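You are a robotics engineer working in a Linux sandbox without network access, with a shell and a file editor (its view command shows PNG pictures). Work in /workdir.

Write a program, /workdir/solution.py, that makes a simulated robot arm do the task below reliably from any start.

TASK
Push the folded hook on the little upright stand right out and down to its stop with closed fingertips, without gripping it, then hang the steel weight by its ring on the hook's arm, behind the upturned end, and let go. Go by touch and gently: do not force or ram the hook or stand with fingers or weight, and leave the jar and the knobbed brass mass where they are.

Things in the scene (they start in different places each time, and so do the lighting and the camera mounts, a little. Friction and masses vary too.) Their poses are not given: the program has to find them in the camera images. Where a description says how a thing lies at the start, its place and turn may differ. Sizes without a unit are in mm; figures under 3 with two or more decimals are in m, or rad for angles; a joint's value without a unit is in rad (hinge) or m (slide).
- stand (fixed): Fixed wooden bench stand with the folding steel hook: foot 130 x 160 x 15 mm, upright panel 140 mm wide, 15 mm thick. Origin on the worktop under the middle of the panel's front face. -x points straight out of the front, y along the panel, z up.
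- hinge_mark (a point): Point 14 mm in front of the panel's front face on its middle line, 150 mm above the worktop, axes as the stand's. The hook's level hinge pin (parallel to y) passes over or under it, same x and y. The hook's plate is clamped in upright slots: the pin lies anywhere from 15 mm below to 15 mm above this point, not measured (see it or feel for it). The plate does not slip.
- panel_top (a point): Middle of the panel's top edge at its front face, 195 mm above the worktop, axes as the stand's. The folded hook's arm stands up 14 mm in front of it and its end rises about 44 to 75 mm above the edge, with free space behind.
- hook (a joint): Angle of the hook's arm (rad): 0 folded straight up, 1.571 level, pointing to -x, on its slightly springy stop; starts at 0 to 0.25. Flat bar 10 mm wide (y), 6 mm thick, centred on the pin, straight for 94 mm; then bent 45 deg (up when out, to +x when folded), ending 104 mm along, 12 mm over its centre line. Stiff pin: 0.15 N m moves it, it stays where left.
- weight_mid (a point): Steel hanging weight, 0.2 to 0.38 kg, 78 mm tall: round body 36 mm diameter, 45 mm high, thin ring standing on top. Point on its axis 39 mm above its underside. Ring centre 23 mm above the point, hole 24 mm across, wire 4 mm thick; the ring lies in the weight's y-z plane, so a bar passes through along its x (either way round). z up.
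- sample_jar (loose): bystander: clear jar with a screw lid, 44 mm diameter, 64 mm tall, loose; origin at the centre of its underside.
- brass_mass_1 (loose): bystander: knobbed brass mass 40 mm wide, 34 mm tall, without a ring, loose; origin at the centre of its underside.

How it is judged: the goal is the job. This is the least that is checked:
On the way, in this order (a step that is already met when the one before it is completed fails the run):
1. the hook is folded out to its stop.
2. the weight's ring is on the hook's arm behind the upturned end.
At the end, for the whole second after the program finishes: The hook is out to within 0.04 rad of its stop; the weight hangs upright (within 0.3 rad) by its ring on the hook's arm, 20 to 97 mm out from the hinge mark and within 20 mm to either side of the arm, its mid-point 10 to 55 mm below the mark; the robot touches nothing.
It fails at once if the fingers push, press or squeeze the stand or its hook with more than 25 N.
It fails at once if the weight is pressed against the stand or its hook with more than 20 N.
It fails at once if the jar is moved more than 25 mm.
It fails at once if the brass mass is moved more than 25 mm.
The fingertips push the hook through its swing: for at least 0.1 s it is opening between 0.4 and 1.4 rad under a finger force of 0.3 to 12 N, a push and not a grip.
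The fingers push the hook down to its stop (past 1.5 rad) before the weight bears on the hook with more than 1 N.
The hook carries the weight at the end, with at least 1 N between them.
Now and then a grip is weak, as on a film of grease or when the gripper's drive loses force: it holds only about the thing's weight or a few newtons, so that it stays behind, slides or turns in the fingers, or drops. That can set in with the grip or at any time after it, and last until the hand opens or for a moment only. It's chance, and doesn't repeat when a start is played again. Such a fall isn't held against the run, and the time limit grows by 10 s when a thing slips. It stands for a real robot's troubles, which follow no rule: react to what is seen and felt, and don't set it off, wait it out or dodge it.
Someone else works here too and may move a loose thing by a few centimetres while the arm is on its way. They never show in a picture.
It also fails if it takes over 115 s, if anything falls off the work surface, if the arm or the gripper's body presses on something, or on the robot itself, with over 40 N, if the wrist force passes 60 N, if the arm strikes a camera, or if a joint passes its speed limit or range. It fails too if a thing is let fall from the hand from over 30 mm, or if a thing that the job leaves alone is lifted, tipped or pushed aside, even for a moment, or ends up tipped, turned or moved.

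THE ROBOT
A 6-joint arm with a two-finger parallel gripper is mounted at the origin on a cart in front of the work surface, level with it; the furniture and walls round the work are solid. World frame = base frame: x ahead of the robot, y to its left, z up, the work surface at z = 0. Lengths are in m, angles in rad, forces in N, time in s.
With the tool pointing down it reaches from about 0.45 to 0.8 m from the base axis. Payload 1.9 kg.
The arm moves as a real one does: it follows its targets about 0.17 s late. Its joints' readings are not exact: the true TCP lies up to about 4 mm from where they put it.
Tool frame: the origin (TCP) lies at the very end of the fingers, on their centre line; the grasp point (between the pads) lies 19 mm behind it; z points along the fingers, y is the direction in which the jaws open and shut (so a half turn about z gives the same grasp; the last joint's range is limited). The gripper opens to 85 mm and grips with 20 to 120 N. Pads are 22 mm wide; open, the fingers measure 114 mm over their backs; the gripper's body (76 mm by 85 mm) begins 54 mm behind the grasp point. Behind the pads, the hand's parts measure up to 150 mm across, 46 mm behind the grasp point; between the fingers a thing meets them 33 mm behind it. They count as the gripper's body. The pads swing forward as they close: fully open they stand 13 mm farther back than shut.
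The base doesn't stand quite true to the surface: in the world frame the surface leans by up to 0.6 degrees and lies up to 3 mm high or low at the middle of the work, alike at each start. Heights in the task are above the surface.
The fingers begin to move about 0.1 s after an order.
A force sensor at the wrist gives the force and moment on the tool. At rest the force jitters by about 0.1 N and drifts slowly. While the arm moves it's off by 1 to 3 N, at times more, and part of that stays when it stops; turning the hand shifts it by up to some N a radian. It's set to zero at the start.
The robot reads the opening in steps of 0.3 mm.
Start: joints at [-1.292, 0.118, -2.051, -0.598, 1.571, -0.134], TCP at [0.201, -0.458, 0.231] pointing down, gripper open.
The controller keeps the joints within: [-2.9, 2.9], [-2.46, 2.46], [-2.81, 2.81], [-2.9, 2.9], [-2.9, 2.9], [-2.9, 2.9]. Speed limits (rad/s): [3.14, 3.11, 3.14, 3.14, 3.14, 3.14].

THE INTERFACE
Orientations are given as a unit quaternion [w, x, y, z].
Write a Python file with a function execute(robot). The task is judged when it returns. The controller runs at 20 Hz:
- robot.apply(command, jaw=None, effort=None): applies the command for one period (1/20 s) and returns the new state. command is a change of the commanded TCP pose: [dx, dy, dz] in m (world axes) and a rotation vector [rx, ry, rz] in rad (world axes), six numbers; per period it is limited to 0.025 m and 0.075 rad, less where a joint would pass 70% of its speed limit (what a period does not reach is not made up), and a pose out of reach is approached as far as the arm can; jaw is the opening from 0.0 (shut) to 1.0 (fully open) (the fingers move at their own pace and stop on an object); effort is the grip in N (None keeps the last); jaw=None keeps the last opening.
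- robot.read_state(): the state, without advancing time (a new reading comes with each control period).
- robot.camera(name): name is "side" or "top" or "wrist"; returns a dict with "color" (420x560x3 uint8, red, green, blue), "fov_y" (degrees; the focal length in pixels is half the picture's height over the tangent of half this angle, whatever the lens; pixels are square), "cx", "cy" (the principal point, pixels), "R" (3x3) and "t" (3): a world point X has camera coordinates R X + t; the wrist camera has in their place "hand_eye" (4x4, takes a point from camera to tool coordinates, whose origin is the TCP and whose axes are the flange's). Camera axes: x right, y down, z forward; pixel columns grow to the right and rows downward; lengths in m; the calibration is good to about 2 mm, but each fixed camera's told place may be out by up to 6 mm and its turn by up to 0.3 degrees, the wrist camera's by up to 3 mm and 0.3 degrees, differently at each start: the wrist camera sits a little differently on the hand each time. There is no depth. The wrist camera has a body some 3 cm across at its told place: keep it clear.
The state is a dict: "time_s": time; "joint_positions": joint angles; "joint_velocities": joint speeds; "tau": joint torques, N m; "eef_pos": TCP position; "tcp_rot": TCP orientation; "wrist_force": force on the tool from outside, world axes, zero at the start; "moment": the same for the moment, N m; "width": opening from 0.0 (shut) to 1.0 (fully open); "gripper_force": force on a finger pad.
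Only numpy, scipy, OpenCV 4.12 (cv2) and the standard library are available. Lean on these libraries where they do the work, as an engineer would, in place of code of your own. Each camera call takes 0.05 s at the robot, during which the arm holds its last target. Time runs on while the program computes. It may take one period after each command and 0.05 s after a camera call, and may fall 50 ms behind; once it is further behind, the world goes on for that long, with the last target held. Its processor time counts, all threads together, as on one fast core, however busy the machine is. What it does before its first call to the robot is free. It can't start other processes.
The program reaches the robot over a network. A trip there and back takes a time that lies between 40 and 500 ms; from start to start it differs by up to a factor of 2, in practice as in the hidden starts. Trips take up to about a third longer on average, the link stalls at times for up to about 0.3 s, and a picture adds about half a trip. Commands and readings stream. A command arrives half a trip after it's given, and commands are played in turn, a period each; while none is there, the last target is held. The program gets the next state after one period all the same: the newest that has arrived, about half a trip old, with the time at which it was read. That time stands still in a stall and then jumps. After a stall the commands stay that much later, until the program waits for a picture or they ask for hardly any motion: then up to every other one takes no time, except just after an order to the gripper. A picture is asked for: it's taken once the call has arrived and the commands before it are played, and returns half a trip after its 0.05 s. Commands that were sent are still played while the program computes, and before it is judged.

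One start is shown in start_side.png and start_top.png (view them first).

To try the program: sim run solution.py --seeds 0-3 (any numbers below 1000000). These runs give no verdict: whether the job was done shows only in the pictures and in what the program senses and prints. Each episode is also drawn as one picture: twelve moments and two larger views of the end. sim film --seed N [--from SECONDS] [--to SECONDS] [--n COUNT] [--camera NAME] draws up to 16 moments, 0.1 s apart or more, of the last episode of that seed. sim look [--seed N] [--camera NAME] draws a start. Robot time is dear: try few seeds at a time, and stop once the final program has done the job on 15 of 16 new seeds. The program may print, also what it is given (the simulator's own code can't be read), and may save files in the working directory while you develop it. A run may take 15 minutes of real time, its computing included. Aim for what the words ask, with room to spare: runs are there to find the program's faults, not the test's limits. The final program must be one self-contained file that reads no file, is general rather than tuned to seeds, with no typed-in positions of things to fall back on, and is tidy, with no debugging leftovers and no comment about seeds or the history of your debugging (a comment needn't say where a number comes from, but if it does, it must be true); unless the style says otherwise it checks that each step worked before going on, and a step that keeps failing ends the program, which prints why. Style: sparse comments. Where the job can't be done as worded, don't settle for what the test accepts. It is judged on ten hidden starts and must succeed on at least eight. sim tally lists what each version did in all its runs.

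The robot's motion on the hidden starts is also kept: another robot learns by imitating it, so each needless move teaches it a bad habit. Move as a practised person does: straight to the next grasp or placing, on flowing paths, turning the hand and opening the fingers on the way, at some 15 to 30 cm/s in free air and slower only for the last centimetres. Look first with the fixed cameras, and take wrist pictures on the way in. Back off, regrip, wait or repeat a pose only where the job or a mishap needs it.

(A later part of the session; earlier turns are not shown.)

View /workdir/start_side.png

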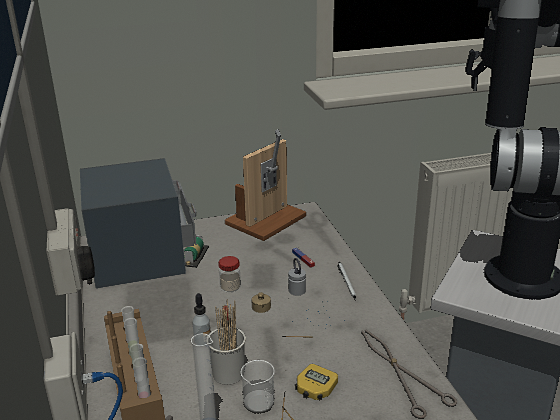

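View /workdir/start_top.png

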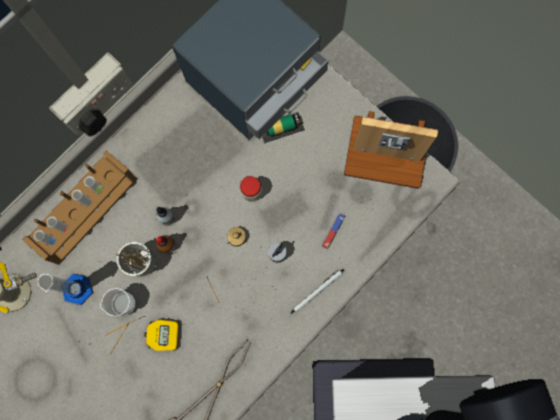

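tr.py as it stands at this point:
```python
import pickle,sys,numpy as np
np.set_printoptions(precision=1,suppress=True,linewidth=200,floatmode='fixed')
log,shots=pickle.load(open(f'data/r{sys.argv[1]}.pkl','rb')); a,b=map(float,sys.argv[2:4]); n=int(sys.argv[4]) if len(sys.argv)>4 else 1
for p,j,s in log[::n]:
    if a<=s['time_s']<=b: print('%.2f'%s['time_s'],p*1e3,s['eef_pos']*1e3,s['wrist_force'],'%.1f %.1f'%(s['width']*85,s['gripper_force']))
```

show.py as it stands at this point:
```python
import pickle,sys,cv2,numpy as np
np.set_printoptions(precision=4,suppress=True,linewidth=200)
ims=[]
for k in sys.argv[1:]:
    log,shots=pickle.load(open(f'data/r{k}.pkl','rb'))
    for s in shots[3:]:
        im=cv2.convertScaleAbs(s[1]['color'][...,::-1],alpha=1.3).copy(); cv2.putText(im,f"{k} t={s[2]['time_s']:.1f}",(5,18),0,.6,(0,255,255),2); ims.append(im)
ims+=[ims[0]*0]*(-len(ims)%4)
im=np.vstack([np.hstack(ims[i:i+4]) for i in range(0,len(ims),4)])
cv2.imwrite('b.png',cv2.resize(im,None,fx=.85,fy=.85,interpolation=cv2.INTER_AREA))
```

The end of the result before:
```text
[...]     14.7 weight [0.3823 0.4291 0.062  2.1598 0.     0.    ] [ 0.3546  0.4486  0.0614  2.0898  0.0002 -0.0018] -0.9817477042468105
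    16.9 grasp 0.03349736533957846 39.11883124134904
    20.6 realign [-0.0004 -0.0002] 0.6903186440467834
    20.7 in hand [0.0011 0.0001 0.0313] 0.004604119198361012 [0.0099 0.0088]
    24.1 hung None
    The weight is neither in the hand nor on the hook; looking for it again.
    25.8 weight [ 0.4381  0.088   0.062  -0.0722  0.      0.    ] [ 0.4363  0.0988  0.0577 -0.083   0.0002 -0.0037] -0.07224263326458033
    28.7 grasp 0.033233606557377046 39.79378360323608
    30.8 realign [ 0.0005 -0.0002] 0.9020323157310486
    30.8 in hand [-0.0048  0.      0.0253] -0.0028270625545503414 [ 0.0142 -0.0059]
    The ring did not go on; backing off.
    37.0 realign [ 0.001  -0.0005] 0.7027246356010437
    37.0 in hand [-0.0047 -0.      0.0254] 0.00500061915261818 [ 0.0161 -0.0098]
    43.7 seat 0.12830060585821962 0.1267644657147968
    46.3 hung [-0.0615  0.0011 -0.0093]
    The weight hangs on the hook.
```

```bash
cd /workdir; python3 - <<'E'
import pickle,numpy as np
np.set_printoptions(precision=2,suppress=True,linewidth=200)
for k in (25,27,24,10):
    log,S=pickle.load(open(f'data/r{k}.pkl','rb')); last=-9
    for p,j,s in log:
        v=np.abs(s['joint_velocities'])
        if v.max()>1.55 and s['time_s']>last+.2: last=s['time_s']; print(k,'%.1f'%last,s['joint_velocities'],s['joint_positions'],s['eef_pos'])
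    print([((s[2]['eef_pos']-min(log,key=lambda e:abs(e[2]['time_s']-s[2]['time_s']+.4))[0])*1e3).round(1) for s in S[3:]])
E
python3 tr.py 27 31 36 2; python3 show.py 25 27;  sim film --seed 25 --from 24 --to 46 --n 16
```

View /workdir/b.png

View /workdir/pics/part_2_25.png

```text
25 38.8 [-0.2  -1.39  0.01  1.61 -0.04 -0.27] [-0.06  0.61 -2.65 -1.48  2.34 -1.87] [0.36 0.2  0.07]
25 39.0 [-0.11 -1.25  0.28  1.62 -0.03 -0.15] [-0.1   0.31 -2.61 -1.1   2.33 -1.91] [0.36 0.19 0.11]
25 40.1 [ 0.15  0.31 -0.64 -1.68 -0.2   1.05] [-0.09 -0.09 -2.55 -0.79  2.3  -1.73] [0.36 0.18 0.21]
25 40.4 [ 0.31  0.83 -0.54 -2.16 -0.51  1.43] [-0.04  0.05 -2.71 -1.29  2.21 -1.41] [0.36 0.19 0.19]
25 40.6 [ 0.5   0.71 -0.13 -1.29 -0.84  1.61] [ 0.07  0.27 -2.8  -1.76  2.04 -1.02] [0.36 0.19 0.18]
25 40.8 [ 0.52  0.05  0.12  0.   -0.85  1.56] [ 0.18  0.35 -2.8  -1.89  1.85 -0.68] [0.36 0.2  0.17]
[array([-0. , -0.4,  0.5]), array([ 0. , -0.4,  0.6]), array([ 0.3, -0.3,  0.9]), array([-0.2,  1. ,  1.1]), array([ 0.8, -1.9,  0.5]), array([ 1.6, -0.1,  1.5]), array([1.7, 0.1, 1.5]), array([1.6, 0.9, 1.3])]
27 26.7 [ 0.04  0.3  -0.79 -1.66 -0.09  0.06] [ 0.09  0.09 -2.43 -1.03  1.56  0.17] [0.42 0.1  0.18]
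27 26.9 [ 0.03  1.06 -0.52 -1.91 -0.07  0.03] [ 0.1   0.25 -2.6  -1.48  1.54  0.18] [0.42 0.1  0.15]
[array([-0. , -0.4,  0.5]), array([ 0.1, -0.4,  0.5]), array([-0.1, -0.3,  0.4]), array([-0. , -0.2,  0.4]), array([ 0.1, -0.4,  0.6]), array([2.7, 0.3, 6. ]), array([2.8, 0.4, 6.5]), array([2.8, 0.2, 6.3])]
24 12.5 [0.48 0.33 0.44 0.11 0.   1.56] [ 0.16  0.28 -2.01 -0.72  1.57  0.41] [0.51 0.15 0.19]
[array([ 0. , -0.4,  0.5]), array([ 0. , -0.3,  0.6]), array([ 0. , -0.5,  0.5]), array([-0.2,  0.6,  0.3])]
10 12.2 [ 0.53 -0.1  -0.06  0.05 -0.    1.59] [ 0.16  0.22 -2.1  -0.75  1.57  0.59] [0.49 0.15 0.19]
10 12.5 [ 0.55  0.07 -0.04 -0.16 -0.    1.77] [ 0.29  0.21 -2.12 -0.76  1.57  0.99] [0.46 0.21 0.19]
[array([-0.1, -0.5,  0.6]), array([-0.3, -0.7,  0.4]), array([-0.2, -0.2,  0.4]), array([-0.2, -0.3, -0.1])]
31.09 [443.4  79.4 142.3] [433.1  98.5 144.9] [-0.4  0.5 -3.5] 33.2 40.1
31.20 [449.5  72.5 143.6] [433.1  98.5 144.9] [-0.5  0.3 -3.3] 33.2 40.1
31.30 [455.4  68.8 144.3] [433.2  98.5 145.1] [-0.3  0.4 -3.4] 33.2 40.1
31.40 [460.8  68.3 144.2] [433.8  97.2 145.1] [-0.5  1.1 -3.3] 33.2 40.1
31.49 [465.0  68.0 144.0] [436.3  93.1 145.8] [-1.0  0.5 -3.1] 33.2 40.1
31.58 [469.0  67.7 143.6] [440.3  87.7 147.1] [-1.0  0.9 -2.8] 33.2 40.1
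31.68 [472.9  67.5 143.0] [446.0  80.3 148.7] [-0.9  0.4 -2.9] 33.2 40.1
31.78 [476.8  67.2 141.9] [452.1  73.8 150.3] [-0.6  0.4 -3.1] 33.2 40.1
31.88 [480.4  66.9 140.2] [457.7  70.2 152.3] [-0.8  0.1 -2.5] 33.2 40.1
31.97 [483.8  66.7 138.1] [462.8  68.8 153.0] [-0.9  0.5 -3.1] 33.2 40.1
32.07 [487.3  66.5 136.2] [466.9  68.4 151.8] [-2.9 -0.0 -4.3] 33.2 40.1
32.18 [491.1  66.2 134.9] [470.5  68.3 149.6] [-4.2 -0.2 -5.3] 33.2 40.4
32.28 [494.9  65.9 134.0] [475.3  67.9 149.6] [-0.8  0.0 -5.5] 33.2 40.3
32.38 [498.9  65.6 133.4] [479.6  67.5 149.0] [-0.7 -0.2 -3.3] 33.2 40.5
32.48 [502.8  65.4 132.7] [482.8  67.3 146.8] [-6.9  0.6 -1.9] 33.2 40.7
32.60 [500.2  65.5 133.2] [486.5  67.0 143.9] [-0.8  0.8 -3.4] 33.2 40.5
32.68 [496.2  65.8 133.8] [489.5  66.7 142.2] [ 0.0  0.8 -3.5] 33.2 40.5
32.79 [492.3  66.1 134.5] [493.7  66.4 141.1] [-0.5  0.8 -2.8] 33.2 40.5
32.89 [488.5  66.4 135.7] [498.1  66.1 141.1] [-0.3  0.5 -3.1] 33.2 40.5
32.92 [484.9  66.6 137.4] [499.7  66.0 141.2] [-0.4  0.4 -2.3] 33.2 40.5
32.92 [481.5  66.9 139.5] [499.7  66.0 141.2] [-0.4  0.4 -2.3] 33.2 40.5
33.19 [478.0  67.1 141.4] [503.8  65.7 139.7] [ 0.1  0.5 -3.0] 33.2 40.5
33.30 [474.2  67.4 142.7] [499.0  65.7 138.2] [-0.5  0.5 -3.7] 33.2 40.5
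33.38 [470.3  67.6 143.5] [496.3  65.7 139.1] [-0.8  0.7 -3.1] 33.2 40.5
33.49 [466.4  67.9 143.9] [494.0  65.6 140.8] [-0.3  0.5 -3.1] 33.2 40.5
33.59 [462.4  68.2 144.2] [490.6  65.6 142.3] [-0.1  0.5 -3.2] 33.2 40.5
33.67 [458.4  68.5 144.3] [487.8  65.6 144.0] [ 0.1  1.5 -4.5] 33.2 40.3
33.79 [454.4  69.0 144.3] [484.1  66.0 147.0] [-0.4  1.2 -3.8] 33.2 40.5
33.90 [451.1  71.2 143.9] [480.4  66.7 149.3] [-0.9  0.9 -2.8] 33.2 40.5
34.00 [448.2  73.9 143.4] [476.3  67.4 150.0] [-0.4  0.5 -2.8] 33.2 40.5
34.08 [445.5  76.8 142.8] [472.8  67.9 149.7] [-0.2  0.9 -2.6] 33.2 40.5
34.20 [443.0  79.9 142.2] [467.6  68.5 149.9] [-0.4  0.1 -3.2] 33.2 40.5
34.30 [440.6  83.0 141.6] [463.8  68.7 150.4] [-0.3  1.0 -2.9] 33.2 40.5
34.38 [438.3  86.2 140.9] [460.5  69.0 150.5] [ 0.0 -0.0 -3.2] 33.2 40.5
34.43 [436.1  89.4 140.3] [458.6  69.4 150.6] [-0.3  0.4 -3.2] 33.2 40.5
34.53 [433.9  92.7 139.6] [455.2  70.9 150.4] [-0.3  0.6 -2.7] 33.2 40.5
34.64 [431.7  96.0 138.9] [451.9  73.6 149.9] [-0.1  0.1 -3.2] 33.2 40.5
34.78 [430.3  98.2 138.5] [448.1  77.6 149.2] [ 0.1  0.1 -2.6] 33.2 40.5
34.88 [430.2  98.2 138.5] [445.6  80.7 148.7] [-0.2  0.6 -3.1] 33.2 40.5
34.98 [430.2  98.2 138.5] [443.3  83.8 148.5] [-0.0  0.5 -2.9] 33.2 40.5
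35.06 [430.2  98.2 138.5] [441.7  86.2 148.3] [ 0.1  0.6 -4.0] 33.2 40.5
35.17 [430.2  98.2 138.5] [439.4  89.7 148.2] [-0.1  0.5 -2.8] 33.2 40.5
35.27 [430.2  98.2 138.5] [437.0  93.2 147.5] [ 0.1  0.1 -2.5] 33.2 40.5
35.38 [430.2  98.2 138.5] [434.8  96.3 146.3] [-0.5  0.5 -3.2] 33.2 40.5
35.48 [430.2  98.2 138.5] [433.5  98.0 145.4] [-0.1  0.7 -3.4] 33.2 40.5
35.60 [430.2  98.2 138.5] [433.3  98.4 145.2] [ 0.1  0.5 -3.0] 33.2 40.5
35.67 [430.2  98.2 138.5] [433.3  98.4 145.2] [-0.1  0.2 -3.0] 33.2 40.5
35.76 [430.2  98.2 138.5] [433.2  98.4 145.1] [-0.1  0.3 -3.2] 33.2 40.5
35.85 [430.2  98.2 138.5] [433.2  98.4 145.1] [-0.0  0.5 -3.0] 33.2 40.5
35.95 [430.2  98.2 138.5] [433.2  98.4 145.1] [ 0.1  0.6 -3.1] 33.2 40.5
picture: /workdir/pics/part_2_25.png
```

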